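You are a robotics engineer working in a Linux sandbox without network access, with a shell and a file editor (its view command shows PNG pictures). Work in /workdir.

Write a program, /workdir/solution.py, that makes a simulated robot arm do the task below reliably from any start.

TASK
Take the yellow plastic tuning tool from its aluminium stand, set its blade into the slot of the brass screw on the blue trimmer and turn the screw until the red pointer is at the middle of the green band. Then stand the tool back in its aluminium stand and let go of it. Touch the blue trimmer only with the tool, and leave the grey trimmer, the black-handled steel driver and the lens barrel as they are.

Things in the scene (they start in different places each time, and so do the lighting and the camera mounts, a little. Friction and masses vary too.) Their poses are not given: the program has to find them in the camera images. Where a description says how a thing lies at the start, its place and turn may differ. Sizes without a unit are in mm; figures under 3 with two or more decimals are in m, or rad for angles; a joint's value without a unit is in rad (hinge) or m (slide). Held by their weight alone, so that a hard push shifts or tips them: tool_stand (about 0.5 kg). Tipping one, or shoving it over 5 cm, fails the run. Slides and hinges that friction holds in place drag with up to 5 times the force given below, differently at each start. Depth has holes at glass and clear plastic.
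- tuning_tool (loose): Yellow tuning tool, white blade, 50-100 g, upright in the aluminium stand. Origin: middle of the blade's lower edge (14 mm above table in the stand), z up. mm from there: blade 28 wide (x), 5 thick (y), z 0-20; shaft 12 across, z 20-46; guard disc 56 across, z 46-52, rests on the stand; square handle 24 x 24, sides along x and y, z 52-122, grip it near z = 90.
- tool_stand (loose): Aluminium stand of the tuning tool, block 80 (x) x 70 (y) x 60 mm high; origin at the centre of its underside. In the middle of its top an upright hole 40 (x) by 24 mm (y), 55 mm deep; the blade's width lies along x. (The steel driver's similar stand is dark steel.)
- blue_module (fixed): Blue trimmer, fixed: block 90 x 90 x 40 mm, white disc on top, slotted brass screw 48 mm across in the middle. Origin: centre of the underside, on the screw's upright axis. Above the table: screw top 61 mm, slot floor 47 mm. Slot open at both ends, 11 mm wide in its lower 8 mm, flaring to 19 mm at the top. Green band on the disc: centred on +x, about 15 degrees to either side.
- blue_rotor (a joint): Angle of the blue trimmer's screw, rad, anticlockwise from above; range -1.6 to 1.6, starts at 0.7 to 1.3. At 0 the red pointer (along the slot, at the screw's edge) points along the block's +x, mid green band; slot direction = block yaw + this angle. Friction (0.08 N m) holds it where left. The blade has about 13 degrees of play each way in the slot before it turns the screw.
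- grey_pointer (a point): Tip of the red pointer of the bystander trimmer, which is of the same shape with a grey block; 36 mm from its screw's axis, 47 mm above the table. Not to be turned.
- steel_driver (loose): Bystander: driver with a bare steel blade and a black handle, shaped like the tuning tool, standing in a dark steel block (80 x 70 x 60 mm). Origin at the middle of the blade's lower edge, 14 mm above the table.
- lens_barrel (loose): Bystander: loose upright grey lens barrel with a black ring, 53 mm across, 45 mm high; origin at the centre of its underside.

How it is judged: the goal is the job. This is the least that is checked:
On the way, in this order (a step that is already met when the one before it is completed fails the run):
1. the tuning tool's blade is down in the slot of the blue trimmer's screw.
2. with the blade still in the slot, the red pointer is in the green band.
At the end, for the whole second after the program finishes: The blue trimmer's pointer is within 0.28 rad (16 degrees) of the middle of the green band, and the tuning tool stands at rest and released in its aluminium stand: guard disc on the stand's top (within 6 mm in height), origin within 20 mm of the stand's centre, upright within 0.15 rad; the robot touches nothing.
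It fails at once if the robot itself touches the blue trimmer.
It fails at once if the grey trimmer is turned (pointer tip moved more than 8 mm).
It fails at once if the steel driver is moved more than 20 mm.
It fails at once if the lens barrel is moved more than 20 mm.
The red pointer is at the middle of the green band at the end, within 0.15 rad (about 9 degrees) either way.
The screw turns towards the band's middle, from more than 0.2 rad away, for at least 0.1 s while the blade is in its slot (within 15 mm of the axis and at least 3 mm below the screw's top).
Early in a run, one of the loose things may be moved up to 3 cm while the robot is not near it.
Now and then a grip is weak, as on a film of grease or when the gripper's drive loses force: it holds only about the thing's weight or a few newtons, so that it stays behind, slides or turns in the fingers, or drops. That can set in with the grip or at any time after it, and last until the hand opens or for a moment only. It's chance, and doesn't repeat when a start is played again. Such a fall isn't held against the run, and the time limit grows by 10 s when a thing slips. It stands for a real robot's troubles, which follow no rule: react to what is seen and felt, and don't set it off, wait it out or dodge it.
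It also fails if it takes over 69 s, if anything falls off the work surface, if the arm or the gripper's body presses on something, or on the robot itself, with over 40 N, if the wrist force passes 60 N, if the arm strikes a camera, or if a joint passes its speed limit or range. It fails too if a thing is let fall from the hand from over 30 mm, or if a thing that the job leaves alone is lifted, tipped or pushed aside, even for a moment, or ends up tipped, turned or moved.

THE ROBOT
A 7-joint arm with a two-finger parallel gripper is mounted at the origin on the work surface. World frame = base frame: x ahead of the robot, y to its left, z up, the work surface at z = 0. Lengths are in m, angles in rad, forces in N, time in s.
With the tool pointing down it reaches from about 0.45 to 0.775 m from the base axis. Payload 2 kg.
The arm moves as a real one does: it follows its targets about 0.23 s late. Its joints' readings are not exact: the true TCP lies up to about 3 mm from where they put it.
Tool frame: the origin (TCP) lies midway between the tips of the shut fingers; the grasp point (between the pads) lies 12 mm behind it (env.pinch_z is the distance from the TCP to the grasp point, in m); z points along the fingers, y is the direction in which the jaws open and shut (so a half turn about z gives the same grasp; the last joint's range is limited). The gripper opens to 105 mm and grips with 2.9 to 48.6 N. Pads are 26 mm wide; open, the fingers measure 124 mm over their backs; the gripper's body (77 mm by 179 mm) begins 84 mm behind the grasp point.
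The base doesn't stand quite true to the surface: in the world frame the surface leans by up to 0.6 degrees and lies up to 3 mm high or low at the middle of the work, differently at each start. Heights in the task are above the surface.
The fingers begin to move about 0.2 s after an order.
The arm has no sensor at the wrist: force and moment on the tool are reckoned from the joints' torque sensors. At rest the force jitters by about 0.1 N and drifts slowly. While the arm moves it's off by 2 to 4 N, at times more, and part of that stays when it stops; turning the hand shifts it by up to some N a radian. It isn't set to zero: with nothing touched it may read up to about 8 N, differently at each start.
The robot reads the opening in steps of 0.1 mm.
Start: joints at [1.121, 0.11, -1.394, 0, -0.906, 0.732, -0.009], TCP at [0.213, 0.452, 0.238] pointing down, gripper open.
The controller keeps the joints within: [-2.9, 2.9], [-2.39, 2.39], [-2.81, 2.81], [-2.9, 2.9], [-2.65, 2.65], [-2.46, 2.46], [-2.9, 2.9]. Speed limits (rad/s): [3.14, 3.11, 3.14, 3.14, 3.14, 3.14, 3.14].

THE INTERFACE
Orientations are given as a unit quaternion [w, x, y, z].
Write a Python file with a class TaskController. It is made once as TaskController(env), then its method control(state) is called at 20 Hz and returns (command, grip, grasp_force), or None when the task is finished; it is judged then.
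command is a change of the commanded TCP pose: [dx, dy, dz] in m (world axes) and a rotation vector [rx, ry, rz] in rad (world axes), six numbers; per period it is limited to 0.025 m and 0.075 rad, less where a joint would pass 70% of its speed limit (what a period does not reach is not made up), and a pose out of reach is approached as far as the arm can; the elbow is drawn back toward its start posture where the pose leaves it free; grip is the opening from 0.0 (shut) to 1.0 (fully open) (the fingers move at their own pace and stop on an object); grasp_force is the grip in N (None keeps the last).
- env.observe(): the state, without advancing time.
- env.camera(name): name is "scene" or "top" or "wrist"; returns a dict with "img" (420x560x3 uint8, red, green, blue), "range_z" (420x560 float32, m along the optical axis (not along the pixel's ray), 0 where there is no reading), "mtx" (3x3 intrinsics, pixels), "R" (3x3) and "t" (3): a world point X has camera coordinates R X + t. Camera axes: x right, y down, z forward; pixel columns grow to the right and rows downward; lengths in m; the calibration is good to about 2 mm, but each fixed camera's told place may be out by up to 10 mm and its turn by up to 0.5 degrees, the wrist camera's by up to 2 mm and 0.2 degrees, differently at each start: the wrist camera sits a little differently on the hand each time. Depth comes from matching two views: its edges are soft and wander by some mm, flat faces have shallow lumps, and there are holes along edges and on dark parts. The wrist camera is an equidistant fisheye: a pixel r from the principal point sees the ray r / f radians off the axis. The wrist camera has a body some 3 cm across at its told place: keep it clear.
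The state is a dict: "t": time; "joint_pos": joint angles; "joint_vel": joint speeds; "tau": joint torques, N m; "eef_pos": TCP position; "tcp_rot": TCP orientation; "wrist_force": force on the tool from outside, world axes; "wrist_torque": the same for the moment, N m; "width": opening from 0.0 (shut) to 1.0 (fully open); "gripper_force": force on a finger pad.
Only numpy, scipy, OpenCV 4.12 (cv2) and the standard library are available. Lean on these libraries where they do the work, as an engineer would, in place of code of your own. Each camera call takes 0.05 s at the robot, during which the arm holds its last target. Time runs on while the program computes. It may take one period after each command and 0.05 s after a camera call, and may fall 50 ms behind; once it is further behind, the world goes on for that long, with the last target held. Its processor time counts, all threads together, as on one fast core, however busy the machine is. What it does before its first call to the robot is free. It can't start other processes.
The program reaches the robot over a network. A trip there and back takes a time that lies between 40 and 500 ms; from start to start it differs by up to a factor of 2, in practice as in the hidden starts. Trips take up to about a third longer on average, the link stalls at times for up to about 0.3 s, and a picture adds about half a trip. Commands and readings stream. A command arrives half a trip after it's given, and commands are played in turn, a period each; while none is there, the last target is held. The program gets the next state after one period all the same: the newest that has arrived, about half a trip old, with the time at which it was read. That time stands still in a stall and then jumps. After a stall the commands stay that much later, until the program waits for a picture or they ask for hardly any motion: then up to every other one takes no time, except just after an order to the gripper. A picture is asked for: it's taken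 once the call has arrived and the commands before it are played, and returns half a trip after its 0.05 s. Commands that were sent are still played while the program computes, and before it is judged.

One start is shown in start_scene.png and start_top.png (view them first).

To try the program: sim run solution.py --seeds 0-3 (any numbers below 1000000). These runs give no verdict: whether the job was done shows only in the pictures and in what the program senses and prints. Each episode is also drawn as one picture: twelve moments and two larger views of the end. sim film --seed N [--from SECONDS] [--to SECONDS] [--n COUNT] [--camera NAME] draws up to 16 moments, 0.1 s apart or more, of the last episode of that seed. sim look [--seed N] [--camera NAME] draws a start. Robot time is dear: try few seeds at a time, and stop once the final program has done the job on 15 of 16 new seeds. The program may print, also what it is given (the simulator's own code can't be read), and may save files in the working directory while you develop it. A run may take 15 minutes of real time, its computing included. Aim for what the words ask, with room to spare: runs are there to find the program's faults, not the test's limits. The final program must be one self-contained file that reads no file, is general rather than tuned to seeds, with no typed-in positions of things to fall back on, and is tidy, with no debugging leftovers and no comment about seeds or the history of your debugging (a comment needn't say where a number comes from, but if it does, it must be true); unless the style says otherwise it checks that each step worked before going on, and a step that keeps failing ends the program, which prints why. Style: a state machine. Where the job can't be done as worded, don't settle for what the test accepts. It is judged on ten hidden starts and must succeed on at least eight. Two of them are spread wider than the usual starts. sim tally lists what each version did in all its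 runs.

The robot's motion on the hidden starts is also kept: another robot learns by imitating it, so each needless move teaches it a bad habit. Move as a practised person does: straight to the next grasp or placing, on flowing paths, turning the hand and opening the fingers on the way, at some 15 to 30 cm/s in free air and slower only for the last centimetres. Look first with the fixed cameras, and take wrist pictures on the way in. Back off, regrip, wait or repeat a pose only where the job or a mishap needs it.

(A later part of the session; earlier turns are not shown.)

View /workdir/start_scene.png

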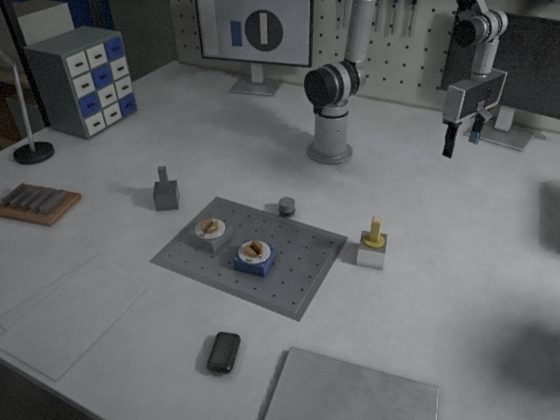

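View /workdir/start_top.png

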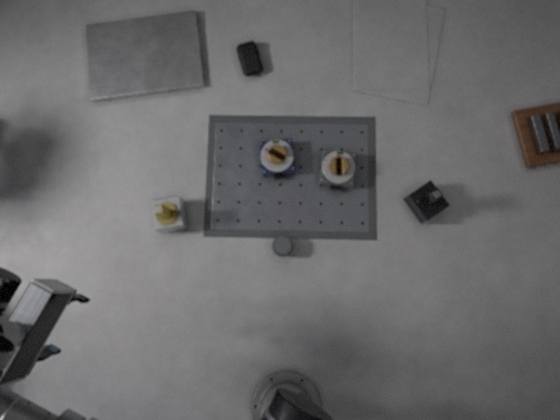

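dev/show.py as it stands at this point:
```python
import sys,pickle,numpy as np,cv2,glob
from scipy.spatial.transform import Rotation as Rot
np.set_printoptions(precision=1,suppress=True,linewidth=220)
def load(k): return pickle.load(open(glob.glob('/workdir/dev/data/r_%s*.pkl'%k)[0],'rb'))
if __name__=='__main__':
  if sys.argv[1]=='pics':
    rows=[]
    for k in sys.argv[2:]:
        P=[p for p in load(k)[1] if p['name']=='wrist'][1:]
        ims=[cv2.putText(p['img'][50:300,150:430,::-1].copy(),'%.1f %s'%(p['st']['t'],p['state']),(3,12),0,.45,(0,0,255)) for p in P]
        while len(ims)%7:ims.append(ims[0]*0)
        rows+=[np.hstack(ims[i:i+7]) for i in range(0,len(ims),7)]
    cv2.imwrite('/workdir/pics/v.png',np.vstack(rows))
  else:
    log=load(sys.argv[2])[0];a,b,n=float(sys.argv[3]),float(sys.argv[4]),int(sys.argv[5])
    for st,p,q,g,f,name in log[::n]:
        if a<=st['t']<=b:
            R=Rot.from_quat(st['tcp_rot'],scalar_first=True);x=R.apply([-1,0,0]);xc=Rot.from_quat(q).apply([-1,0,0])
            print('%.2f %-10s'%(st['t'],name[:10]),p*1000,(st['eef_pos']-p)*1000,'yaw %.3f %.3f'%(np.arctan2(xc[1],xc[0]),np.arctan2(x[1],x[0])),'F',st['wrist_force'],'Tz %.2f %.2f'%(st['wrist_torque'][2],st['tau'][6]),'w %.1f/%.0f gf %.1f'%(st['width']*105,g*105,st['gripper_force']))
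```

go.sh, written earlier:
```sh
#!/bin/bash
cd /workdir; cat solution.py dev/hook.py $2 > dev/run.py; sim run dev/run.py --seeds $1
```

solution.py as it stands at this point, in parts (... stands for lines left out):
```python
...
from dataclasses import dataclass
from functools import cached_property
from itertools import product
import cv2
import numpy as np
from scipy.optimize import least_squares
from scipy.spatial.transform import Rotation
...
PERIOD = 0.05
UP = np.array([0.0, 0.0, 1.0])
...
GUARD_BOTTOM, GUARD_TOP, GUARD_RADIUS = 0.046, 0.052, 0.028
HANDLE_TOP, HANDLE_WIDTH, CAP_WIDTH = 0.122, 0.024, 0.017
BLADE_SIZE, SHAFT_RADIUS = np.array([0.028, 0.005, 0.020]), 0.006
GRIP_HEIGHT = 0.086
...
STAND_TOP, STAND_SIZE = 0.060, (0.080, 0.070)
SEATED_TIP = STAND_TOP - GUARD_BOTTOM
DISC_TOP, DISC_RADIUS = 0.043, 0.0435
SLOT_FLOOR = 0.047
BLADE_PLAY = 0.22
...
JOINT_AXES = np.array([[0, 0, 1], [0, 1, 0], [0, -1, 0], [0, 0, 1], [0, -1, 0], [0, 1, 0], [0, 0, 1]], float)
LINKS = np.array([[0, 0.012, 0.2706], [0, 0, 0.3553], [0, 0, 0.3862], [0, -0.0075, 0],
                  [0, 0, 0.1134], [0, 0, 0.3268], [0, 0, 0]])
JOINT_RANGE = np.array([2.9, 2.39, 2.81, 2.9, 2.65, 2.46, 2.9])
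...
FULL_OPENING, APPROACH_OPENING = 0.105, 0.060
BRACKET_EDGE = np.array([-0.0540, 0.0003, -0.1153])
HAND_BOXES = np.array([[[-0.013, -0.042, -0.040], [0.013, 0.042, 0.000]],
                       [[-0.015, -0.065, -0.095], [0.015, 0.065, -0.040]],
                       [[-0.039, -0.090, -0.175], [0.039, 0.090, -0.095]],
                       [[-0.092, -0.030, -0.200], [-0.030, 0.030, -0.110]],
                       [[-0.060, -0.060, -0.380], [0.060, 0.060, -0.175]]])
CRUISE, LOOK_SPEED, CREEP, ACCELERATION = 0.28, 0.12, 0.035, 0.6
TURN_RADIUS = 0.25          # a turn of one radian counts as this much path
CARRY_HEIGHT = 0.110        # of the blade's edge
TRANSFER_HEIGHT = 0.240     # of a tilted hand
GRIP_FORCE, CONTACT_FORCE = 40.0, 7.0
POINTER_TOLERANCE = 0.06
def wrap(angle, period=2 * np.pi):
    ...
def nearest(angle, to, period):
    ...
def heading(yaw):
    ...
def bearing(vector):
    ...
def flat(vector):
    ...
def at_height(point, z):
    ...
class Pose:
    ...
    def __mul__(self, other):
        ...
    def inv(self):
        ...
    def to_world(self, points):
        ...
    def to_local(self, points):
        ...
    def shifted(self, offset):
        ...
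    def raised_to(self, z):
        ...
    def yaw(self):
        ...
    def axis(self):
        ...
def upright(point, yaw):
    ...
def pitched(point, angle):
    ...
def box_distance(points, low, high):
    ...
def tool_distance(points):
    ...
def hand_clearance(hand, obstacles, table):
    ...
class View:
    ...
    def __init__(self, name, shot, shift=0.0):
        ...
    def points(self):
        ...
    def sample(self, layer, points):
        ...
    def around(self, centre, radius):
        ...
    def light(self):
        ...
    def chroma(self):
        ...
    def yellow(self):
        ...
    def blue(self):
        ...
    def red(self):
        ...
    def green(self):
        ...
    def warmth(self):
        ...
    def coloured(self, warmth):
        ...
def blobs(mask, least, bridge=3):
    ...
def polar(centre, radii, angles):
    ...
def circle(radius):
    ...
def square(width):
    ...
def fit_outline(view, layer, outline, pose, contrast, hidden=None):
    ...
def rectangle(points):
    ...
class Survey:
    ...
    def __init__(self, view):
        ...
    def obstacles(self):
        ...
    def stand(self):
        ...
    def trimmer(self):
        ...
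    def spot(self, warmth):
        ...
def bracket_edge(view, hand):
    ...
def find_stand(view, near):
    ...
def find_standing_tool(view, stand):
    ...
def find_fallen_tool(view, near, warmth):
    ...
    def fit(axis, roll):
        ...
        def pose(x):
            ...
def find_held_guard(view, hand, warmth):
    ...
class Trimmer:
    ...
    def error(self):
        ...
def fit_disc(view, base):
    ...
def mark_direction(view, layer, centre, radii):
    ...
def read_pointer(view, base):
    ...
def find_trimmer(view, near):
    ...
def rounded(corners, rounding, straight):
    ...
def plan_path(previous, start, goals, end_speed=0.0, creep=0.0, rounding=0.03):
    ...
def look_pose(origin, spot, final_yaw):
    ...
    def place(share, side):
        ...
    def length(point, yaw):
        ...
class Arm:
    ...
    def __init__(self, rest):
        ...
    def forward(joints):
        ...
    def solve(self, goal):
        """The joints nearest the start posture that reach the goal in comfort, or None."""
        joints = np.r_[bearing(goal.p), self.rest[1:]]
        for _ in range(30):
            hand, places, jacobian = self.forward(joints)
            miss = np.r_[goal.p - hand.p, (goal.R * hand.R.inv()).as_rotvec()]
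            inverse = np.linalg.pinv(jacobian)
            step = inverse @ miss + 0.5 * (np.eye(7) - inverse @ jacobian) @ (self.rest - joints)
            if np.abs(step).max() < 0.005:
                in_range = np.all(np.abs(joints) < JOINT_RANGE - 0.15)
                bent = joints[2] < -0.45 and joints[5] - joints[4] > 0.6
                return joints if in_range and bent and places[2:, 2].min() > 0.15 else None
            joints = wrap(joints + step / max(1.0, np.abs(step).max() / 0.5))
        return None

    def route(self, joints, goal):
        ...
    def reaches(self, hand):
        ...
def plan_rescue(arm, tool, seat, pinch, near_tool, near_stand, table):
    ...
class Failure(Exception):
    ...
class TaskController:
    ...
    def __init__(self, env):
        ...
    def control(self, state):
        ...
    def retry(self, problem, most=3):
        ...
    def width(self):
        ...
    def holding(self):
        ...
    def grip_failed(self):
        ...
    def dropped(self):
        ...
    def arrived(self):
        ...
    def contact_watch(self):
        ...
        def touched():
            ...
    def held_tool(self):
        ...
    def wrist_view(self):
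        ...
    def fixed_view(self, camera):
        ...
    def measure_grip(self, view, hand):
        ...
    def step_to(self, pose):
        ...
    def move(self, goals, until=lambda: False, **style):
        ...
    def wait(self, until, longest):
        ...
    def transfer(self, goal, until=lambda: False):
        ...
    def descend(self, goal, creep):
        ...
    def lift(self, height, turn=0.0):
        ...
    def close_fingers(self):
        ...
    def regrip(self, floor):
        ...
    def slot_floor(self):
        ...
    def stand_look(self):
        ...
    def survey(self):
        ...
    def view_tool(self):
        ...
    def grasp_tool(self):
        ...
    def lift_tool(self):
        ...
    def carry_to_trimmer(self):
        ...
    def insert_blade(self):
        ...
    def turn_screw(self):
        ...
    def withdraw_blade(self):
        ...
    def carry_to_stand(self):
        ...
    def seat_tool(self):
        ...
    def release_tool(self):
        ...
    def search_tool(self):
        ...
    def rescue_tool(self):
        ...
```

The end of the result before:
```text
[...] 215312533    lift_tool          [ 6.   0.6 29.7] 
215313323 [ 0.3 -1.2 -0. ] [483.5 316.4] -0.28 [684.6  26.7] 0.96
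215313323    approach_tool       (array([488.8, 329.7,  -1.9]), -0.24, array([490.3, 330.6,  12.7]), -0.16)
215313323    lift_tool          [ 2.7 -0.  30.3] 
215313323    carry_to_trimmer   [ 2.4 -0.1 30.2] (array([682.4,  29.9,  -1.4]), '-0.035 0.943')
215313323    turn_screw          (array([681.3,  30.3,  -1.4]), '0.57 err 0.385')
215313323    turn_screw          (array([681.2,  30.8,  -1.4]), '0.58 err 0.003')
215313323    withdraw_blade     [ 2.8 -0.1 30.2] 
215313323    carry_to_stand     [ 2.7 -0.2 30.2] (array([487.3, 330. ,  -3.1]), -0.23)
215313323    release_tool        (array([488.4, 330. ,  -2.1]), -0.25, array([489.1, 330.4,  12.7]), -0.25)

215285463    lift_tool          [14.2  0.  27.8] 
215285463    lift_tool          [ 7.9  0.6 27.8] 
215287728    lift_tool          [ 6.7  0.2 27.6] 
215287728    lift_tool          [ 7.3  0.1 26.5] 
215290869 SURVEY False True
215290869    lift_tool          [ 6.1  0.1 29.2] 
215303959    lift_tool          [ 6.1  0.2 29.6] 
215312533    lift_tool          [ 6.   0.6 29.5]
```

```bash
cd /workdir; cat > dev/resc.py <<'E'
import sys;sys.path.insert(0,'/workdir')
from solution import *
import time
np.set_printoptions(precision=2,suppress=True,linewidth=220)
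rng=np.random.default_rng(0);arm=Arm([1.121,0.11,-1.394,0,-0.906,0.732,-0.009]);none=np.zeros((0,3));ok=0;N=60
def track(q,poses):
    worst=0;spd=0;low=9
    for g in poses:
        q0=q.copy()
        for _ in range(3):
            h,pl,J=arm.forward(q);m=np.r_[g.p-h.p,(g.R*h.R.inv()).as_rotvec()];I=np.linalg.pinv(J);q=q+I@m+.1*(np.eye(7)-I@J)@(arm.rest-q)
        worst=max(worst,(abs(q)-JOINT_RANGE).max());spd=max(spd,abs(q-q0).max()/.05)
    return q,worst,spd
for i in range(N):
    sg=rng.choice([-1,1]);seat=upright([rng.uniform(.43,.63),sg*rng.uniform(.17,.42),.015],rng.uniform(-.4,.4))
    d=rng.uniform(-np.pi,np.pi);c=np.array([rng.uniform(.42,.68),rng.uniform(-.35,.35),.0277]);roll=rng.integers(4)*np.pi/2
    tool=upright(c,d)*pitched([0,0,0],np.radians(102.5))*upright([0,0,-.049],roll)
    t=time.time();p=plan_rescue(arm,tool,seat,.0115,none,none,0.);t=time.time()-t
    if p:
        ok+=1;g,pl=p;a=tool*g;b=pl*g
        look=upright(at_height(c,.14),bearing(c))*pitched([0,0,.0745],np.pi);q=arm.solve(look);cur=look;o=[]
        for goal in(a,b,upright(at_height(seat.p,.11),seat.yaw)*pitched([0,0,.0745],np.pi)):
            hi=cur.raised_to(.24);r=arm.route(arm.solve(hi) if arm.solve(hi) is not None else q,goal.raised_to(.24));P=plan_path(cur,cur,[hi,*r],rounding=.06)
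            P+=plan_path(P[-1],P[-1],[goal]);q,w,s=track(q,P);cur=goal;o+=[len(P)*.05,w,s]
        print(i,'tilts',np.degrees(np.arccos([-a.axis[2],-b.axis[2]])).round(),'time/limit/speed',np.array(o),'%.2f'%t)
    else:print(i,'FAIL',c,round(d,2),roll,seat.p,'%.2f'%t)
print(ok/N)
E
python3 dev/resc.py
```

```bash
cd /workdir; dev/go.sh 3-6 | grep -v drawn
```

```text
0 FAIL [0.66 0.07 0.03] 1.97 3.141592653589793 [0.48 0.18 0.01] 0.04
1 FAIL [ 0.64 -0.33  0.03] -3.12 3.141592653589793 [0.54 0.4  0.01] 0.04
2 FAIL [ 0.53 -0.33  0.03] -1.26 3.141592653589793 [0.47 0.39 0.01] 0.06
3 FAIL [0.68 0.34 0.03] -0.73 0.0 [ 0.56 -0.33  0.01] 0.11
4 FAIL [0.61 0.02 0.03] -2.29 3.141592653589793 [ 0.56 -0.34  0.01] 0.04
5 FAIL [ 0.57 -0.12  0.03] -0.89 1.5707963267948966 [ 0.53 -0.39  0.01] 0.04
6 FAIL [ 0.58 -0.29  0.03] -1.71 3.141592653589793 [0.5  0.27 0.01] 0.04
7 FAIL [ 0.51 -0.24  0.03] -2.77 4.71238898038469 [ 0.59 -0.23  0.01] 0.04
8 FAIL [ 0.47 -0.29  0.03] -0.6 1.5707963267948966 [0.59 0.23 0.01] 0.04
9 FAIL [ 0.51 -0.28  0.03] 2.78 3.141592653589793 [0.49 0.34 0.01] 0.04
10 FAIL [0.53 0.08 0.03] -0.0 3.141592653589793 [0.62 0.28 0.01] 0.05
11 FAIL [0.56 0.2  0.03] -0.02 4.71238898038469 [ 0.62 -0.29  0.01] 0.08
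12 FAIL [0.61 0.3  0.03] -2.42 1.5707963267948966 [ 0.58 -0.35  0.01] 0.04
13 FAIL [0.46 0.33 0.03] 2.87 4.71238898038469 [0.43 0.39 0.01] 0.04
14 FAIL [ 0.66 -0.16  0.03] 1.9 4.71238898038469 [ 0.59 -0.29  0.01] 0.04
15 FAIL [ 0.58 -0.33  0.03] 1.46 3.141592653589793 [ 0.52 -0.4   0.01] 0.05
16 FAIL [0.44 0.24 0.03] 2.7 3.141592653589793 [0.43 0.36 0.01] 0.06
17 FAIL [ 0.49 -0.18  0.03] 0.39 0.0 [0.5  0.28 0.01] 0.04
18 FAIL [0.56 0.22 0.03] 0.54 4.71238898038469 [ 0.48 -0.2   0.01] 0.08
19 FAIL [ 0.67 -0.09  0.03] 0.79 3.141592653589793 [ 0.49 -0.27  0.01] 0.09
20 FAIL [ 0.66 -0.32  0.03] -0.59 3.141592653589793 [ 0.55 -0.38  0.01] 0.17
21 FAIL [0.44 0.11 0.03] -0.85 4.71238898038469 [0.51 0.38 0.01] 0.05
22 FAIL [ 0.44 -0.08  0.03] 2.29 1.5707963267948966 [0.57 0.41 0.01] 0.06
23 FAIL [0.49 0.25 0.03] -1.2 1.5707963267948966 [ 0.53 -0.41  0.01] 0.05
24 FAIL [0.47 0.27 0.03] -1.16 4.71238898038469 [0.53 0.26 0.01] 0.05
25 FAIL [ 0.64 -0.18  0.03] 1.56 4.71238898038469 [ 0.56 -0.41  0.01] 0.05
26 FAIL [0.66 0.04 0.03] -0.66 0.0 [0.56 0.35 0.01] 0.12
27 FAIL [0.68 0.05 0.03] -2.58 3.141592653589793 [0.47 0.3  0.01] 0.06
28 FAIL [0.47 0.12 0.03] -1.13 0.0 [ 0.58 -0.41  0.01] 0.04
29 FAIL [0.55 0.17 0.03] -2.69 0.0 [0.55 0.32 0.01] 0.06
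30 FAIL [0.52 0.26 0.03] -2.59 0.0 [ 0.51 -0.19  0.01] 0.07
31 FAIL [ 0.44 -0.3   0.03] -2.34 1.5707963267948966 [ 0.61 -0.36  0.01] 0.06
32 FAIL [0.5  0.15 0.03] 1.09 4.71238898038469 [ 0.56 -0.29  0.01] 0.05
33 FAIL [0.47 0.22 0.03] 0.49 1.5707963267948966 [ 0.53 -0.37  0.01] 0.06
34 FAIL [0.55 0.22 0.03] 1.89 1.5707963267948966 [0.63 0.22 0.01] 0.05
35 FAIL [ 0.52 -0.12  0.03] 2.1 3.141592653589793 [ 0.56 -0.4   0.01] 0.06
36 FAIL [0.44 0.15 0.03] 2.37 4.71238898038469 [0.59 0.29 0.01] 0.05
37 FAIL [ 0.51 -0.06  0.03] -1.73 4.71238898038469 [ 0.59 -0.25  0.01] 0.06
38 FAIL [ 0.64 -0.25  0.03] 1.54 3.141592653589793 [ 0.45 -0.27  0.01] 0.05
39 FAIL [0.67 0.33 0.03] -0.48 3.141592653589793 [ 0.59 -0.42  0.01] 0.13
40 FAIL [ 0.6  -0.14  0.03] 2.29 3.141592653589793 [ 0.58 -0.4   0.01] 0.04
41 FAIL [ 0.54 -0.05  0.03] -2.68 4.71238898038469 [ 0.54 -0.19  0.01] 0.05
42 FAIL [0.63 0.28 0.03] 1.16 1.5707963267948966 [0.55 0.2  0.01] 0.11
43 FAIL [0.56 0.22 0.03] 2.05 3.141592653589793 [0.44 0.35 0.01] 0.04
44 FAIL [0.53 0.06 0.03] 1.59 4.71238898038469 [0.5  0.21 0.01] 0.04
45 FAIL [ 0.57 -0.01  0.03] 2.28 0.0 [0.58 0.24 0.01] 0.04
46 FAIL [ 0.6  -0.1   0.03] -2.04 4.71238898038469 [0.45 0.34 0.01] 0.04
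47 FAIL [0.46 0.27 0.03] -2.99 1.5707963267948966 [0.62 0.22 0.01] 0.04
48 FAIL [0.61 0.15 0.03] -3.07 4.71238898038469 [ 0.54 -0.23  0.01] 0.04
49 FAIL [0.52 0.34 0.03] 0.47 3.141592653589793 [0.55 0.19 0.01] 0.10
50 FAIL [0.5  0.15 0.03] -2.28 4.71238898038469 [0.46 0.32 0.01] 0.04
51 FAIL [ 0.54 -0.17  0.03] 0.53 4.71238898038469 [ 0.5  -0.23  0.01] 0.04
52 FAIL [ 0.45 -0.03  0.03] 2.99 0.0 [ 0.43 -0.31  0.01] 0.05
53 FAIL [ 0.44 -0.1   0.03] 1.42 1.5707963267948966 [ 0.48 -0.36  0.01] 0.04
54 FAIL [0.46 0.25 0.03] 2.8 3.141592653589793 [0.52 0.18 0.01] 0.04
55 FAIL [0.64 0.18 0.03] 1.14 4.71238898038469 [ 0.51 -0.29  0.01] 0.08
56 FAIL [ 0.44 -0.05  0.03] 1.56 3.141592653589793 [0.61 0.38 0.01] 0.04
57 FAIL [0.5  0.34 0.03] -3.11 1.5707963267948966 [0.47 0.4  0.01] 0.04
58 FAIL [0.61 0.34 0.03] 2.88 1.5707963267948966 [0.6  0.21 0.01] 0.04
59 FAIL [ 0.58 -0.1   0.03] 2.44 3.141592653589793 [0.63 0.38 0.01] 0.04
0.0
```

```text
seed 3: ran (18.08 s)
  peaks (forces smoothed over 0.04 s; joint_speed as a share of its limit): {'wrist_N': 7.88, 'joint_speed': 0.36}
  printed:
    stand (array([ 0.5003,  0.2418, -0.0024]), -0.067)
    tool (array([0.4998, 0.243 , 0.012 ]), -0.148)
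    guard [-0.1  0.3 30.1] 
    guard [-0.7  0.3 30.1] 
    pointer 1.381 [ 0.5973 -0.1722 -0.0017]
    trim (array([ 0.5973, -0.1722, -0.0017]), np.float64(0.239), np.float64(1.381), np.float64(1.142))
    pointer 0.613 [ 0.5974 -0.1728 -0.0017]
    pointer 0.246 [ 0.5974 -0.1723 -0.0017]
    guard [-0.2  0.4 30.1] 
    guard [-0.4  0.5 30.1] 
    stand (array([ 0.4973,  0.2405, -0.0034]), -0.024)
    stand (array([ 0.4991,  0.2406, -0.0025]), -0.046)
    tool (array([0.4979, 0.2416, 0.012 ]), -0.037)
    Done: the pointer is +0.01 rad from the band's middle; the tool is in its stand.
    215783688 0.0 view_tool | 2.0 grasp_tool | 3.7 lift_tool | 4.3 carry_to_trimmer | 6.7 insert_blade | 8.5 turn_screw | 10.8 withdraw_blade | 11.4 carry_to_stand | 13.4 seat_tool | 15.2 release_tool | 15.8 view_tool | 16.6 None
seed 4: ran (19.03 s)
  peaks (forces smoothed over 0.04 s; joint_speed as a share of its limit): {'wrist_N': 8.03, 'joint_speed': 0.35}
  printed:
    stand (array([ 0.6257, -0.264 ,  0.0016]), -0.038)
    tool (array([ 0.6283, -0.2649,  0.016 ]), -0.001)
    guard [ 2.   0.3 30.3] 
    5.6 s: the grip is weak
    guard [ 1.2  0.2 27.6] 
    guard [ 0.9  0.3 27.4] 
    pointer 0.53 [0.6059 0.0305 0.0024]
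    trim (array([0.6059, 0.0305, 0.0024]), np.float64(-0.279), np.float64(0.53), np.float64(0.81))
    pointer 0.102 [0.6077 0.0309 0.0024]
    pointer -0.267 [0.6079 0.0313 0.0024]
    guard [ 1.6  0.3 27.5] 
    guard [ 1.2  0.2 27.5] 
    stand (array([ 0.6245, -0.2639,  0.0012]), -0.051)
    stand (array([ 0.6233, -0.2644,  0.0016]), -0.033)
    tool (array([ 0.6264, -0.2633,  0.0161]), -0.048)
    Done: the pointer is +0.01 rad from the band's middle; the tool is in its stand.
    215787089 0.0 view_tool | 3.4 grasp_tool | 5.4 lift_tool | 7.7 carry_to_trimmer | 9.2 insert_blade | 10.6 turn_screw | 12.6 withdraw_blade | 13.2 carry_to_stand | 14.7 seat_tool | 16.2 release_tool | 16.8 view_tool | 17.6 None
seed 5: ran (17.6 s, 0.05 s of it while the program computed)
  peaks (forces smoothed over 0.04 s; joint_speed as a share of its limit): {'wrist_N': 6.41, 'joint_speed': 0.33}
  printed:
    stand (array([ 0.614 ,  0.2651, -0.0011]), -0.038)
    tool (array([0.6137, 0.2667, 0.0138]), -0.023)
    guard [ 0.9  0.4 30.4] 
    guard [ 0.6  0.2 30.1] 
    pointer 0.789 [ 0.5902 -0.1205 -0.0032]
    trim (array([ 0.5902, -0.1205, -0.0032]), np.float64(0.064), np.float64(0.789), np.float64(0.725))
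    pointer 0.439 [ 0.5896 -0.1205 -0.0032]
    pointer 0.07 [ 0.5896 -0.1201 -0.0032]
    guard [ 1.4  0.7 30.3] 
    guard [ 0.7  0.5 30.4] 
    stand (array([ 0.6118,  0.2666, -0.0024]), -0.032)
    stand (array([ 0.6128,  0.2652, -0.0012]), -0.04)
    tool (array([0.6133, 0.2669, 0.0139]), -0.029)
    Done: the pointer is +0.01 rad from the band's middle; the tool is in its stand.
    215783533 0.0 view_tool | 2.4 grasp_tool | 4.2 lift_tool | 4.7 carry_to_trimmer | 6.9 insert_blade | 8.6 turn_screw | 10.6 withdraw_blade | 11.3 carry_to_stand | 13.0 seat_tool | 14.6 release_tool | 15.2 view_tool | 16.1 None
seed 6: ran (20.24 s)
  peaks (forces smoothed over 0.04 s; joint_speed as a share of its limit): {'wrist_N': 7.25, 'joint_speed': 0.35}
  printed:
    stand (array([ 5.043e-01, -3.201e-01, -3.000e-04]), -0.378)
    tool (array([ 0.5042, -0.3168,  0.0145]), -0.343)
    guard [ 2.1  0.  30.2] 
    guard [ 1.9  0.4 30.1] 
    pointer 1.315 [0.4759 0.177  0.0018]
    trim (array([0.4759, 0.177 , 0.0018]), np.float64(0.372), np.float64(1.315), np.float64(0.942))
    pointer 0.746 [0.4775 0.1773 0.0018]
    pointer 0.38 [0.4774 0.1778 0.0018]
    guard [ 2.4  0.3 30.2] 
    guard [ 2.2  0.1 30.2] 
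    stand (array([ 0.5038, -0.3199, -0.0009]), -0.344)
    stand (array([ 5.018e-01, -3.194e-01, -3.000e-04]), -0.41)
    tool (array([ 0.5057, -0.3193,  0.0145]), -0.339)
    Done: the pointer is +0.01 rad from the band's middle; the tool is in its stand.
    215785245 0.0 view_tool | 3.6 grasp_tool | 5.6 lift_tool | 6.1 carry_to_trimmer | 8.7 insert_blade | 10.2 turn_screw | 12.5 withdraw_blade | 13.2 carry_to_stand | 15.4 seat_tool | 17.0 release_tool | 17.8 view_tool | 18.7 None
4 run
```

```bash
cd /workdir; sed -i 's/places\[2:, 2\].min()/places[2:6, 2].min()/' solution.py; python3 dev/resc.py; python3 dev/show.py log 215787089 5.2 7.8 2;  python3 dev/show.py log 215785245 8 19 2
```

```text
0 tilts [42. 60.] time/limit/speed [3.25 0.   1.29 4.4  0.   0.74 2.7  0.   0.96] 0.02
1 tilts [50. 52.] time/limit/speed [4.25 0.   0.95 6.35 0.   0.98 2.85 0.   1.08] 0.06
2 FAIL [ 0.53 -0.33  0.03] -1.26 3.141592653589793 [0.47 0.39 0.01] 0.09
3 FAIL [0.68 0.34 0.03] -0.73 0.0 [ 0.56 -0.33  0.01] 0.13
4 tilts [43. 60.] time/limit/speed [2.9  0.   1.5  6.   0.   1.07 4.65 0.   1.04] 0.03
5 tilts [35. 68.] time/limit/speed [2.65 0.   1.1  4.85 0.   0.95 4.05 0.   1.58] 0.04
6 tilts [43. 60.] time/limit/speed [3.7  0.   1.14 5.7  0.   1.29 4.45 0.   1.26] 0.04
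7 tilts [42. 60.] time/limit/speed [3.95 0.   0.8  4.8  0.   0.86 3.7  0.   1.47] 0.02
8 tilts [28. 75.] time/limit/speed [2.3  0.   1.53 5.4  0.   1.16 4.05 0.   1.39] 0.06
9 FAIL [ 0.51 -0.28  0.03] 2.78 3.141592653589793 [0.49 0.34 0.01] 0.04
10 FAIL [0.53 0.08 0.03] -0.0 3.141592653589793 [0.62 0.28 0.01] 0.17
11 FAIL [0.56 0.2  0.03] -0.02 4.71238898038469 [ 0.62 -0.29  0.01] 0.07
12 FAIL [0.61 0.3  0.03] -2.42 1.5707963267948966 [ 0.58 -0.35  0.01] 0.04
13 tilts [43. 60.] time/limit/speed [3.9  0.   0.78 4.6  0.   0.87 3.6  0.   1.31] 0.02
14 tilts [43. 60.] time/limit/speed [3.8  0.   0.85 4.35 0.   1.01 3.5  0.   1.  ] 0.02
15 tilts [43. 60.] time/limit/speed [3.15 0.   1.36 4.8  0.   0.92 4.45 0.   0.88] 0.03
16 tilts [43. 60.] time/limit/speed [3.05 0.   1.48 5.5  0.   0.98 4.65 0.   0.82] 0.02
17 tilts [43. 60.] time/limit/speed [2.75 0.   0.84 5.3  0.   1.44 3.2  0.   1.41] 0.04
18 FAIL [0.56 0.22 0.03] 0.54 4.71238898038469 [ 0.48 -0.2   0.01] 0.08
19 FAIL [ 0.67 -0.09  0.03] 0.79 3.141592653589793 [ 0.49 -0.27  0.01] 0.10
20 FAIL [ 0.66 -0.32  0.03] -0.59 3.141592653589793 [ 0.55 -0.38  0.01] 0.12
21 tilts [42. 60.] time/limit/speed [3.   0.   0.67 4.95 0.   1.22 3.75 0.   1.58] 0.02
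22 tilts [42. 60.] time/limit/speed [2.85 0.   1.58 5.15 0.   0.84 3.45 0.   0.79] 0.02
23 tilts [43. 60.] time/limit/speed [3.35 0.   1.3  5.3  0.   0.94 3.45 0.   0.79] 0.02
24 tilts [42. 60.] time/limit/speed [3.45 0.   0.73 5.2  0.   1.14 3.55 0.   1.17] 0.02
25 tilts [42. 60.] time/limit/speed [3.55 0.   0.83 5.2  0.   1.2  3.75 0.   1.61] 0.02
26 FAIL [0.66 0.04 0.03] -0.66 0.0 [0.56 0.35 0.01] 0.11
27 tilts [50. 52.] time/limit/speed [4.25 0.   1.02 5.3  0.   1.06 2.8  0.   0.97] 0.03
28 tilts [42. 60.] time/limit/speed [3.2  0.   0.71 5.35 0.   0.99 3.   0.   1.  ] 0.02
29 FAIL [0.55 0.17 0.03] -2.69 0.0 [0.55 0.32 0.01] 0.04
30 FAIL [0.52 0.26 0.03] -2.59 0.0 [ 0.51 -0.19  0.01] 0.04
31 tilts [43. 60.] time/limit/speed [3.3  0.   1.33 4.85 0.   0.95 3.45 0.   0.79] 0.02
32 tilts [42. 60.] time/limit/speed [2.8  0.   0.78 4.95 0.   0.68 3.5  0.   1.04] 0.02
33 tilts [43. 60.] time/limit/speed [2.55 0.   1.52 5.65 0.   0.78 3.6  0.   1.27] 0.02
34 tilts [43. 60.] time/limit/speed [3.5  0.   1.24 5.25 0.   1.12 3.4  0.   0.75] 0.02
35 tilts [43. 60.] time/limit/speed [2.9  0.   1.54 5.35 0.   0.92 4.45 0.   0.91] 0.03
36 tilts [42. 60.] time/limit/speed [3.75 0.   0.7  4.8  0.   0.86 3.65 0.   1.38] 0.02
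37 tilts [42. 60.] time/limit/speed [3.4  0.   0.72 4.6  0.   0.87 3.65 0.   1.47] 0.02
38 tilts [43. 60.] time/limit/speed [3.2  0.   1.31 4.8  0.   1.31 4.45 0.   1.28] 0.03
39 FAIL [0.67 0.33 0.03] -0.48 3.141592653589793 [ 0.59 -0.42  0.01] 0.14
40 tilts [43. 60.] time/limit/speed [2.8  0.   1.46 5.15 0.   0.84 4.65 0.   0.84] 0.03
41 tilts [42. 60.] time/limit/speed [4.2  0.   0.89 5.9  0.   1.14 3.5  0.   1.08] 0.02
42 FAIL [0.63 0.28 0.03] 1.16 1.5707963267948966 [0.55 0.2  0.01] 0.14
43 tilts [43. 60.] time/limit/speed [3.35 0.   1.27 5.95 0.   0.94 4.65 0.   0.9 ] 0.02
44 tilts [43. 60.] time/limit/speed [3.3  0.   0.73 4.5  0.   0.86 3.65 0.   1.36] 0.02
45 tilts [43. 60.] time/limit/speed [3.95 0.   0.78 5.05 0.   1.28 3.   0.   1.07] 0.02
46 tilts [42. 60.] time/limit/speed [3.6  0.   0.78 5.9  0.   0.96 3.7  0.   1.47] 0.02
47 tilts [50. 52.] time/limit/speed [4.35 0.   1.6  6.4  0.   1.62 3.4  0.   1.04] 0.03
48 FAIL [0.61 0.15 0.03] -3.07 4.71238898038469 [ 0.54 -0.23  0.01] 0.07
49 FAIL [0.52 0.34 0.03] 0.47 3.141592653589793 [0.55 0.19 0.01] 0.16
50 tilts [42. 60.] time/limit/speed [4.2  0.   0.89 5.85 0.   1.11 3.65 0.   1.33] 0.02
51 tilts [42. 60.] time/limit/speed [2.85 0.   0.87 4.4  0.   0.81 3.45 0.   0.98] 0.02
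52 FAIL [ 0.45 -0.03  0.03] 2.99 0.0 [ 0.43 -0.31  0.01] 0.06
53 tilts [43. 60.] time/limit/speed [3.4  0.   1.36 5.55 0.   1.09 3.45 0.   0.73] 0.03
54 tilts [43. 60.] time/limit/speed [2.95 0.   1.53 4.35 0.   1.   2.75 0.   1.23] 0.03
55 FAIL [0.64 0.18 0.03] 1.14 4.71238898038469 [ 0.51 -0.29  0.01] 0.11
56 tilts [43. 60.] time/limit/speed [3.4  0.   1.36 6.4  0.   0.91 4.65 0.   0.89] 0.03
57 tilts [42. 60.] time/limit/speed [2.8  0.   1.4  4.8  0.   0.96 3.5  0.   0.92] 0.04
58 tilts [43. 60.] time/limit/speed [2.85 0.   1.49 4.7  0.   1.1  3.4  0.   0.85] 0.03
59 tilts [43. 60.] time/limit/speed [2.75 0.   1.42 6.05 0.   0.99 4.45 0.   0.83] 0.04
0.7
5.20 grasp_tool [ 626.8 -264.9   90.5] [0.3 0.  1.9] yaw -0.001 -0.001 F [-2.9  4.5 -0.9] Tz 0.32 0.04 w 50.5/0 gf 0.0
5.30 grasp_tool [ 626.8 -264.9   90.5] [ 0.4 -0.   1.4] yaw -0.001 -0.001 F [-2.9  4.4 -0.8] Tz 0.31 0.07 w 34.2/0 gf 0.0
5.40 lift_tool  [ 626.8 -264.9   91.7] [ 0.4 -0.   0.1] yaw -0.001 -0.001 F [-2.8  4.9  0.2] Tz 0.32 0.07 w 23.8/0 gf 40.0
5.49 lift_tool  [ 626.8 -264.9   97. ] [ 0.4 -0.  -5.2] yaw -0.001 -0.001 F [-2.7  4.9  0.7] Tz 0.32 0.08 w 23.8/0 gf 40.0
5.59 lift_tool  [ 627.1 -264.9  101.2] [ 0.1 -0.1 -9.4] yaw -0.001 -0.001 F [-3.1  4.4  0.3] Tz 0.31 0.03 w 23.9/0 gf 12.7
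5.92 lift_tool  [ 628.9 -264.9   96.9] [-2.9  0.5 -4.5] yaw -0.001 -0.001 F [-3.3  4.5 -1.5] Tz 0.33 0.05 w 23.9/0 gf 4.8
6.03 lift_tool  [ 630.  -264.9   94.1] [-4.2  0.5  0.6] yaw -0.001 -0.001 F [-3.1  4.7 -1.8] Tz 0.32 0.05 w 23.9/0 gf 4.8
6.13 lift_tool  [ 630.3 -264.9   93.3] [-3.4  0.1  3.2] yaw -0.001 -0.001 F [-3.1  4.6 -2.1] Tz 0.32 0.21 w 23.9/38 gf 4.8
6.22 lift_tool  [ 630.3 -264.9   93.3] [-2.6 -0.3  4.1] yaw -0.001 -0.001 F [-2.9  4.3 -1.9] Tz 0.30 0.34 w 23.9/38 gf 4.8
6.33 lift_tool  [ 630.3 -264.9   93.3] [-1.9 -0.6  4.8] yaw -0.001 -0.001 F [-3.2  3.9 -1.1] Tz 0.29 0.51 w 23.9/38 gf 4.8
6.43 lift_tool  [ 630.3 -264.9   93.3] [-1.8 -0.6  3.8] yaw -0.001 -0.002 F [-3.2  3.6 -0.9] Tz 0.29 0.49 w 27.7/38 gf 0.0
6.53 lift_tool  [ 629.8 -264.9   92.9] [-1.3 -0.6  2.6] yaw -0.001 -0.002 F [-3.2  3.8 -0.8] Tz 0.30 0.48 w 36.6/38 gf 0.0
6.62 lift_tool  [ 627.3 -264.9   90.9] [ 1.5 -0.7  3.8] yaw -0.001 -0.002 F [-3.2  3.7 -0.5] Tz 0.28 0.50 w 37.8/38 gf 0.0
6.72 lift_tool  [ 626.8 -264.9   90.5] [ 2.  -0.7  3.7] yaw -0.001 -0.003 F [-3.2  3.7 -0.6] Tz 0.27 0.49 w 38.0/0 gf 0.0
6.83 lift_tool  [ 626.8 -264.9   90.5] [ 3.2 -1.2  3.7] yaw -0.001 -0.003 F [-2.8  3.8 -0.3] Tz 0.27 0.38 w 38.0/0 gf 0.0
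6.93 lift_tool  [ 626.8 -264.9   90.5] [ 3.  -1.1  2. ] yaw -0.001 -0.003 F [-2.4  3.4 -0.2] Tz 0.25 0.20 w 38.0/0 gf 0.0
7.03 lift_tool  [ 626.8 -264.9   90.5] [ 1.1 -0.3 -0.7] yaw -0.001 -0.003 F [-2.9  3.3 -0.6] Tz 0.25 0.01 w 35.1/0 gf 0.0
7.13 lift_tool  [ 626.8 -264.9   91.7] [ 0.3  0.2 -2.6] yaw -0.001 -0.002 F [-2.6  3.  -1.3] Tz 0.24 0.00 w 23.8/0 gf 40.0
7.22 lift_tool  [ 626.8 -264.9   97. ] [ 0.3  0.4 -7.1] yaw -0.001 -0.002 F [-2.4  3.1 -1.2] Tz 0.23 -0.02 w 23.8/0 gf 40.0
7.33 lift_tool  [ 626.8 -264.9  108.6] [  0.4   0.4 -17.9] yaw -0.001 -0.002 F [-2.1  3.4 -1.3] Tz 0.24 -0.05 w 23.8/0 gf 40.0
7.43 lift_tool  [ 626.8 -264.9  125.9] [  0.7   0.2 -33.9] yaw -0.001 -0.001 F [-2.3  3.5 -1.7] Tz 0.24 0.01 w 23.8/0 gf 40.0
7.53 lift_tool  [ 626.8 -264.9  145.9] [ -0.    0.6 -50.4] yaw -0.001 -0.001 F [-2.5  3.5 -2.9] Tz 0.26 0.04 w 23.8/0 gf 40.0
7.63 lift_tool  [ 626.8 -264.9  160.5] [ -0.7   0.8 -54.1] yaw -0.001 -0.001 F [-3.   3.4 -3.6] Tz 0.25 0.01 w 23.8/0 gf 40.0
8.03 carry_to_t [482.7   3.4 185.9] [  4.7 -74.3   2.1] yaw 0.709 0.460 F [ 0.7  1.2 -0.2] Tz -0.08 -0.36 w 23.8/0 gf 40.0
8.12 carry_to_t [481.3  24.9 185.9] [  4.7 -74.4   2.1] yaw 0.780 0.533 F [-0.2  0.8  0.1] Tz 0.05 -0.24 w 23.8/0 gf 40.0
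8.23 carry_to_t [480.   46.5 185.9] [  4.6 -72.6   2.1] yaw 0.849 0.611 F [ 0.8  1.5 -0.2] Tz -0.14 -0.41 w 23.8/0 gf 40.0
8.33 carry_to_t [478.6  68.1 185.9] [  4.6 -72.7   2.1] yaw 0.918 0.683 F [-0.2  2.8 -0.4] Tz 0.02 -0.22 w 23.8/0 gf 40.0
8.44 carry_to_t [477.3  88.6 185.9] [  4.4 -69.8   2.1] yaw 0.981 0.760 F [-0.1  2.9  0.1] Tz -0.03 -0.28 w 23.8/0 gf 40.0
8.53 carry_to_t [476.3 104.7 185.9] [  4.1 -66.2   2. ] yaw 1.030 0.824 F [-0.4  2.9  0.2] Tz -0.02 -0.31 w 23.8/0 gf 40.0
8.63 carry_to_t [475.6 116.2 185.9] [  2.7 -56.4   2. ] yaw 1.065 0.892 F [-0.4  4.  -0.2] Tz -0.08 -0.37 w 23.8/0 gf 40.0
8.87 insert_bla [475.2 128.4 185.5] [ -2.2 -27.1   1.9] yaw 1.107 1.022 F [-1.5  3.2  0.4] Tz 0.06 -0.21 w 23.8/0 gf 40.0
8.97 insert_bla [475.2 143.8 184.3] [ -2.  -32.7   2.9] yaw 1.169 1.051 F [-1.   3.9 -0. ] Tz -0.10 -0.37 w 23.8/0 gf 40.0
9.07 insert_bla [475.5 159.3 182.6] [ -1.4 -42.4   4.3] yaw 1.237 1.071 F [-0.6  3.4 -0.2] Tz -0.14 -0.40 w 23.8/0 gf 40.0
9.17 insert_bla [475.7 170.  176.6] [ -0.9 -42.9   9.7] yaw 1.284 1.109 F [-2.   2.7 -0.4] Tz 0.11 -0.13 w 23.8/0 gf 40.0
9.27 insert_bla [475.8 175.7 164.4] [ -0.5 -35.   20.7] yaw 1.309 1.162 F [-1.   1.5 -0.3] Tz 0.02 -0.22 w 23.8/0 gf 40.0
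9.37 insert_bla [475.9 177.  150.4] [ -0.2 -22.4  32.4] yaw 1.315 1.219 F [-1.1  2.  -0.4] Tz 0.04 -0.22 w 23.8/0 gf 40.0
9.47 insert_bla [475.9 177.  142.2] [ -0.8 -11.6  35.3] yaw 1.315 1.265 F [-2.3  1.7 -0.6] Tz 0.06 -0.21 w 23.8/0 gf 40.0
9.57 insert_bla [475.9 177.  138.3] [ 2.7 -3.6 31.6] yaw 1.315 1.294 F [-0.4  3.1  1.2] Tz -0.10 -0.38 w 23.8/0 gf 40.0
9.67 insert_bla [475.9 177.  134.8] [ 1.7 -0.7 22.8] yaw 1.315 1.307 F [-1.1  3.4  0.2] Tz -0.16 -0.40 w 23.8/0 gf 40.0
9.77 insert_bla [475.9 177.  131.3] [ 0.2 -0.4 16.1] yaw 1.315 1.312 F [-1.7  3.2 -0.5] Tz -0.12 -0.35 w 23.8/0 gf 40.0
9.87 insert_bla [475.9 177.  128.1] [ 0.2 -0.2 13.4] yaw 1.315 1.313 F [-2.1  3.7 -0.4] Tz -0.11 -0.35 w 23.8/0 gf 40.0
9.97 insert_bla [475.9 177.  126.4] [ 0.5  0.  11.1] yaw 1.315 1.314 F [-2.1  4.2 -0.4] Tz -0.12 -0.37 w 23.8/0 gf 40.0
10.07 insert_bla [475.9 177.  126.4] [0.4 0.1 7.4] yaw 1.315 1.314 F [-2.2  5.1 -0. ] Tz -0.24 -0.51 w 23.8/0 gf 40.0
10.17 insert_bla [475.9 177.  126.4] [0.3 0.2 4.2] yaw 1.315 1.315 F [-2.4  4.7  0.3] Tz -0.16 -0.41 w 23.8/0 gf 40.0
10.27 turn_screw [475.9 177.  126.4] [0.1 0.2 2. ] yaw 1.304 1.315 F [-2.1  4.5  0.1] Tz -0.16 -0.41 w 23.8/0 gf 40.0
10.37 turn_screw [475.9 177.  126.4] [0.1 0.3 1.1] yaw 1.271 1.315 F [-2.4  4.4  0.3] Tz -0.12 -0.39 w 23.8/0 gf 40.0
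10.47 turn_screw [475.9 177.  126.4] [0.2 0.3 0.9] yaw 1.216 1.315 F [-2.4  4.4  0.4] Tz -0.11 0.19 w 23.8/0 gf 40.0
10.48 turn_screw [475.9 177.  126.4] [0.2 0.3 0.9] yaw 1.139 1.314 F [-2.3  4.5  0.6] Tz -0.13 0.10 w 23.8/0 gf 40.0
10.67 turn_screw [475.9 177.  126.4] [0.4 0.4 0.7] yaw 1.038 1.279 F [-2.4  4.2  0.7] Tz -0.03 0.22 w 23.8/0 gf 40.0
10.77 turn_screw [475.9 177.  126.4] [0.6 0.5 0.8] yaw 0.927 1.257 F [-2.4  3.8  0.7] Tz 0.08 0.36 w 23.8/0 gf 40.0
10.87 turn_screw [475.9 177.  126.4] [1.  0.6 0.8] yaw 0.816 1.217 F [-0.9  3.4  0.6] Tz 0.06 0.37 w 23.8/0 gf 40.0
10.97 turn_screw [475.9 177.  126.4] [1.7 0.8 0.9] yaw 0.705 1.151 F [ 0.1  2.1 -0.2] Tz 0.21 0.56 w 23.8/0 gf 40.0
11.07 turn_screw [475.9 177.  126.4] [2.4 1.  0.9] yaw 0.595 1.064 F [ 1.4  1.4 -0.3] Tz 0.54 0.88 w 23.8/0 gf 40.0
11.16 turn_screw [475.9 177.  126.4] [2.4 1.  0.9] yaw 0.497 0.972 F [ 2.5  1.4 -0.7] Tz 0.44 0.77 w 23.8/0 gf 40.0
11.27 turn_screw [475.9 177.  126.4] [2.5 1.  1. ] yaw 0.422 0.856 F [ 4.1  0.7 -0.6] Tz 0.25 0.64 w 23.8/0 gf 40.0
11.37 turn_screw [475.9 177.  126.4] [2.5 1.  1. ] yaw 0.370 0.746 F [ 3.9 -0.4 -0.8] Tz 0.39 0.75 w 23.8/0 gf 40.0
11.47 turn_screw [475.9 177.  126.4] [2.5 1.  1. ] yaw 0.333 0.639 F [ 4.5 -0.5 -0.4] Tz 0.34 0.71 w 23.8/0 gf 40.0
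11.81 turn_screw [475.9 177.  126.4] [2.5 1.  1. ] yaw 0.278 0.389 F [ 5.4 -3.1  0.2] Tz 0.20 0.51 w 23.8/0 gf 40.0
11.91 turn_screw [475.9 177.  126.4] [2.5 1.  1. ] yaw 0.208 0.364 F [ 5.1 -3.3 -0. ] Tz 0.26 0.54 w 23.8/0 gf 40.1
12.01 turn_screw [475.9 177.  126.4] [2.5 1.  1. ] yaw 0.155 0.333 F [ 5.  -3.  -0.1] Tz 0.30 0.64 w 23.8/0 gf 40.1
12.11 turn_screw [475.9 177.  126.4] [2.5 1.  1. ] yaw 0.123 0.287 F [ 4.9 -4.  -0.2] Tz 0.29 0.60 w 23.8/0 gf 40.1
12.21 turn_screw [475.9 177.  126.4] [2.5 1.  1. ] yaw 0.112 0.231 F [ 4.7 -4.6 -0.5] Tz 0.30 0.61 w 23.8/0 gf 40.1
12.22 turn_screw [475.9 177.  126.4] [2.5 1.  1. ] yaw 0.112 0.222 F [ 4.8 -4.7 -0.3] Tz 0.27 0.59 w 23.8/0 gf 40.1
12.41 turn_screw [475.9 177.  126.4] [2.5 1.  1. ] yaw 0.112 0.146 F [ 4.7 -5.6  0.6] Tz 0.21 0.53 w 23.8/0 gf 40.1
12.51 withdraw_b [475.9 177.  127.4] [2.5 0.9 0. ] yaw 0.115 0.129 F [ 5.1 -5.8  0.8] Tz 0.14 0.42 w 23.8/0 gf 40.0
12.78 withdraw_b [475.9 177.  131.3] [ 2.5  0.9 -3.9] yaw 0.126 0.114 F [ 5.5 -6.2  0.5] Tz 0.04 0.32 w 23.8/0 gf 40.0
12.88 withdraw_b [475.9 177.  139.9] [  2.5   1.  -12.5] yaw 0.152 0.113 F [ 5.4 -6.2  0.6] Tz 0.06 0.33 w 23.8/0 gf 40.0
12.98 withdraw_b [475.9 177.  152.8] [  2.5   1.  -25.5] yaw 0.190 0.114 F [ 5.4 -6.2  0.4] Tz 0.04 -0.25 w 23.8/0 gf 40.0
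13.08 withdraw_b [475.9 177.  166.3] [  2.3   0.9 -38.8] yaw 0.229 0.125 F [ 6.2 -5.8 -2. ] Tz -0.10 -0.34 w 23.8/0 gf 40.0
13.18 carry_to_s [475.9 177.  175.6] [ -0.6  -0.2 -44.3] yaw 0.250 0.146 F [ 3.8 -6.1 -2. ] Tz -0.25 -0.54 w 23.8/0 gf 40.0
13.41 carry_to_s [475.8 176.  182.2] [ -0.    1.9 -25.4] yaw 0.246 0.217 F [ 1.3 -0.1 -0.4] Tz -0.22 -0.48 w 23.8/0 gf 40.0
13.51 carry_to_s [475.7 167.9 184.8] [  0.   10.  -20.1] yaw 0.233 0.234 F [ 1.7  0.1 -1. ] Tz -0.25 -0.53 w 23.8/0 gf 40.0
13.62 carry_to_s [475.5 153.7 185.8] [ -0.1  24.  -13.6] yaw 0.215 0.243 F [ 1.1 -0.8 -0.8] Tz -0.25 -0.48 w 23.8/0 gf 40.0
13.72 carry_to_s [475.1 134.  185.9] [ 0.2 43.6 -7. ] yaw 0.190 0.246 F [ 1.5  0.1 -0.4] Tz -0.30 -0.54 w 23.8/0 gf 40.0
13.82 carry_to_s [474.7 109.2 185.9] [ 0.6 62.9 -2.3] yaw 0.158 0.240 F [0.6 0.7 0.1] Tz -0.15 -0.42 w 23.8/0 gf 40.0
13.92 carry_to_s [474.2  83.2 185.9] [ 3.4 76.1  2.4] yaw 0.125 0.222 F [ 1.7  0.2 -0.3] Tz -0.27 -0.54 w 23.8/0 gf 40.0
14.02 carry_to_s [473.8  57.1 185.9] [ 2.6 82.5  3.1] yaw 0.091 0.197 F [ 1.8  0.4 -0.5] Tz -0.29 -0.48 w 23.8/0 gf 40.0
14.12 carry_to_s [473.3  31.1 185.9] [ 2.5 85.6  3.1] yaw 0.058 0.168 F [ 1.5  0.7 -0.2] Tz -0.17 -0.41 w 23.8/0 gf 40.0
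14.22 carry_to_s [472.9   5.1 185.9] [ 2.7 87.5  3.3] yaw 0.025 0.137 F [ 1.   1.3 -0.4] Tz -0.05 -0.33 w 23.8/0 gf 40.0
14.32 carry_to_s [472.4 -21.  185.9] [ 2.9 88.7  3.4] yaw -0.009 0.105 F [1.5 1.2 0.2] Tz -0.12 -0.44 w 23.8/0 gf 40.0
14.42 carry_to_s [472.  -47.  185.9] [ 3.  89.1  3.4] yaw -0.042 0.072 F [1.3 1.2 0.2] Tz -0.09 -0.37 w 23.8/0 gf 40.0
14.51 carry_to_s [471.5 -73.  185.9] [ 3.1 91.3  3.4] yaw -0.076 0.041 F [ 0.8  0.1 -0.1] Tz -0.11 -0.38 w 23.8/0 gf 40.0
14.59 carry_to_s [471.1 -99.1 185.9] [ 3.3 95.7  3.4] yaw -0.109 0.014 F [0.5 0.2 0.4] Tz -0.03 -0.27 w 23.8/0 gf 40.0
14.59 carry_to_s [ 470.6 -125.1  185.9] [  3.7 121.8   3.4] yaw -0.143 0.014 F [0.5 0.2 0.4] Tz -0.03 -0.27 w 23.8/0 gf 40.0
14.59 carry_to_s [ 470.2 -151.2  185.9] [  4.2 147.8   3.4] yaw -0.176 0.014 F [0.5 0.2 0.4] Tz -0.03 -0.27 w 23.8/0 gf 40.0
14.92 carry_to_s [ 469.8 -177.2  185.9] [ -0.4 101.1   2.6] yaw -0.209 -0.083 F [ 1.2 -0.7  0.6] Tz -0.14 -0.35 w 23.8/0 gf 40.0
15.02 carry_to_s [ 469.3 -203.2  185.9] [  0.1 119.3   2.1] yaw -0.243 -0.091 F [1.6 0.8 0.4] Tz -0.25 -0.47 w 23.8/0 gf 40.0
15.12 carry_to_s [ 468.9 -227.8  185.9] [  1.7 128.5   1.7] yaw -0.274 -0.109 F [2.  0.1 0.2] Tz -0.30 -0.56 w 23.8/0 gf 40.0
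15.21 carry_to_s [ 468.5 -247.1  185.9] [  1.9 127.7   1.5] yaw -0.298 -0.135 F [ 1.9 -1.   0.6] Tz -0.38 -0.64 w 23.8/0 gf 40.0
15.32 carry_to_s [ 468.3 -261.   185.9] [  1.9 114.8   1.5] yaw -0.316 -0.170 F [ 2.3 -1.5 -0.1] Tz -0.48 -0.72 w 23.8/0 gf 40.0
15.73 seat_tool  [ 471.8 -275.7  185.4] [-3.4 32.7  1.7] yaw -0.330 -0.295 F [ 1.8 -0.4 -0.3] Tz -0.15 -0.38 w 23.8/0 gf 40.0
15.82 seat_tool  [ 483.  -293.5  183.9] [-14.6  40.2   2.9] yaw -0.338 -0.308 F [ 2.5 -1.  -1. ] Tz -0.31 -0.57 w 23.8/0 gf 40.0
15.93 seat_tool  [ 495.1 -307.9  180.5] [-26.3  47.4   6.4] yaw -0.341 -0.315 F [ 1.7 -0.5 -1.1] Tz -0.35 -0.55 w 23.8/0 gf 40.0
16.03 seat_tool  [ 502.4 -316.6  171.4] [-29.7  45.2  15.6] yaw -0.343 -0.324 F [ 1.2 -1.2 -0.5] Tz -0.40 -0.62 w 23.8/0 gf 40.0
16.12 seat_tool  [ 505.7 -320.5  155.6] [-25.1  35.3  30.5] yaw -0.344 -0.332 F [ 0.6 -1.5  0.6] Tz -0.30 -0.56 w 23.8/0 gf 40.0
16.23 seat_tool  [ 505.8 -320.6  134. ] [-14.   19.8  48. ] yaw -0.344 -0.338 F [ 1.1 -2.4  1.3] Tz -0.38 -0.61 w 23.8/0 gf 40.0
16.33 seat_tool  [ 505.8 -320.6  115.7] [-5.9  9.5 58. ] yaw -0.344 -0.341 F [ 1.  -2.5  1.1] Tz -0.33 -0.58 w 23.8/0 gf 40.0
16.43 seat_tool  [ 505.8 -320.6  103.1] [-2.   4.2 57.7] yaw -0.344 -0.343 F [ 1.1 -2.1  0.9] Tz -0.44 -0.68 w 23.8/0 gf 40.0
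16.53 seat_tool  [ 505.8 -320.6   96.4] [ 2.1  0.4 48.2] yaw -0.344 -0.343 F [ 1.9 -2.4  0.9] Tz -0.44 -0.67 w 23.8/0 gf 40.0
16.63 seat_tool  [ 505.8 -320.6   92.8] [ 1.   0.8 32.4] yaw -0.344 -0.344 F [ 2.6 -2.3 -1.1] Tz -0.58 -0.82 w 23.8/0 gf 40.0
16.73 seat_tool  [ 505.8 -320.6   90.6] [ 0.1  1.1 19.7] yaw -0.344 -0.344 F [ 2.2 -3.  -0.8] Tz -0.68 -0.95 w 23.8/0 gf 40.0
16.83 seat_tool  [ 505.8 -320.6   89.7] [ 0.1  1.  11.6] yaw -0.344 -0.344 F [ 1.3 -3.1 -0.7] Tz -0.62 -0.88 w 23.8/0 gf 40.0
16.93 seat_tool  [ 505.8 -320.6   89.7] [0.2 0.3 6.6] yaw -0.344 -0.344 F [ 1.3 -2.9 -0.4] Tz -0.56 -0.82 w 23.8/0 gf 40.0
17.03 release_to [ 505.8 -320.6   89.7] [0.3 0.1 3.5] yaw -0.344 -0.344 F [ 1.7 -3.  -0.7] Tz -0.62 -0.87 w 23.8/60 gf 40.0
17.05 release_to [ 505.8 -320.6   89.7] [0.3 0.1 3.1] yaw -0.344 -0.344 F [ 1.8 -2.8 -0.5] Tz -0.60 -0.82 w 23.8/60 gf 40.0
17.23 release_to [ 505.8 -320.6   89.7] [0.3 0.1 1.3] yaw -0.344 -0.344 F [ 1.6 -2.4 -0.4] Tz -0.53 -0.76 w 23.8/60 gf 40.0
17.33 release_to [ 505.8 -320.6   89.7] [0.3 0.1 1. ] yaw -0.344 -0.344 F [ 1.6 -2.3 -0.5] Tz -0.51 -0.78 w 23.8/60 gf 40.0
17.43 release_to [ 505.8 -320.6   89.7] [0.2 0.1 0.9] yaw -0.344 -0.344 F [ 1.7 -2.3 -0.4] Tz -0.51 -0.71 w 23.8/60 gf 40.0
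17.53 release_to [ 505.8 -320.6   90.9] [ 0.3  0.1 -0.3] yaw -0.344 -0.344 F [ 1.8 -2.3  0.2] Tz -0.51 -0.75 w 33.3/60 gf 0.0
17.63 release_to [ 505.8 -320.6   94.9] [ 0.3  0.1 -4.4] yaw -0.344 -0.344 F [ 1.6 -2.3  0.1] Tz -0.50 -0.74 w 49.6/60 gf 0.0
17.73 release_to [ 505.8 -320.6  104.1] [  0.3   0.1 -13.6] yaw -0.344 -0.344 F [ 1.7 -2.3  0.1] Tz -0.51 -0.76 w 58.8/60 gf 0.0
17.83 view_tool  [ 504.5 -320.2  115. ] [  1.6  -0.4 -24.6] yaw -0.344 -0.344 F [ 1.7 -2.4  0.1] Tz -0.51 -0.76 w 59.8/60 gf 0.0
17.93 view_tool  [ 497.3 -317.6  127.7] [  8.9  -3.  -37.2] yaw -0.344 -0.344 F [ 1.6 -2.4  0.1] Tz -0.51 -0.79 w 60.0/60 gf 0.0
18.02 view_tool  [ 485.4 -313.3  143.5] [ 20.7  -7.3 -53.1] yaw -0.344 -0.344 F [ 1.7 -2.3  0. ] Tz -0.52 -0.71 w 60.0/60 gf 0.0
18.13 view_tool  [ 472.  -308.5  159.6] [ 32.1 -10.8 -66.9] yaw -0.344 -0.344 F [ 1.3 -2.1 -0.9] Tz -0.48 -0.72 w 60.0/60 gf 0.0
18.23 view_tool  [ 461.6 -304.8  171.4] [ 42.4 -14.4 -69.4] yaw -0.344 -0.344 F [ 1.8 -1.6  0.3] Tz -0.36 -0.58 w 60.0/60 gf 0.0
18.33 view_tool  [ 454.6 -302.3  179.2] [ 46.5 -16.3 -62.3] yaw -0.344 -0.344 F [ 1.1 -2.4  0.4] Tz -0.43 -0.71 w 60.0/60 gf 0.0
18.43 view_tool  [ 451.4 -301.1  182.7] [ 44.1 -16.5 -47.7] yaw -0.344 -0.344 F [ 2.  -2.1  0.3] Tz -0.41 -0.64 w 60.0/60 gf 0.0
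18.52 view_tool  [ 450.6 -300.8  183.6] [ 35.5 -13.7 -33. ] yaw -0.344 -0.344 F [ 1.8 -1.7  1.3] Tz -0.43 -0.66 w 60.0/60 gf 0.0
18.63 view_tool  [ 450.6 -300.8  183.6] [ 23.3  -9.4 -17.6] yaw -0.344 -0.344 F [ 0.3 -1.7  0.6] Tz -0.31 -0.54 w 60.0/60 gf 0.0
```

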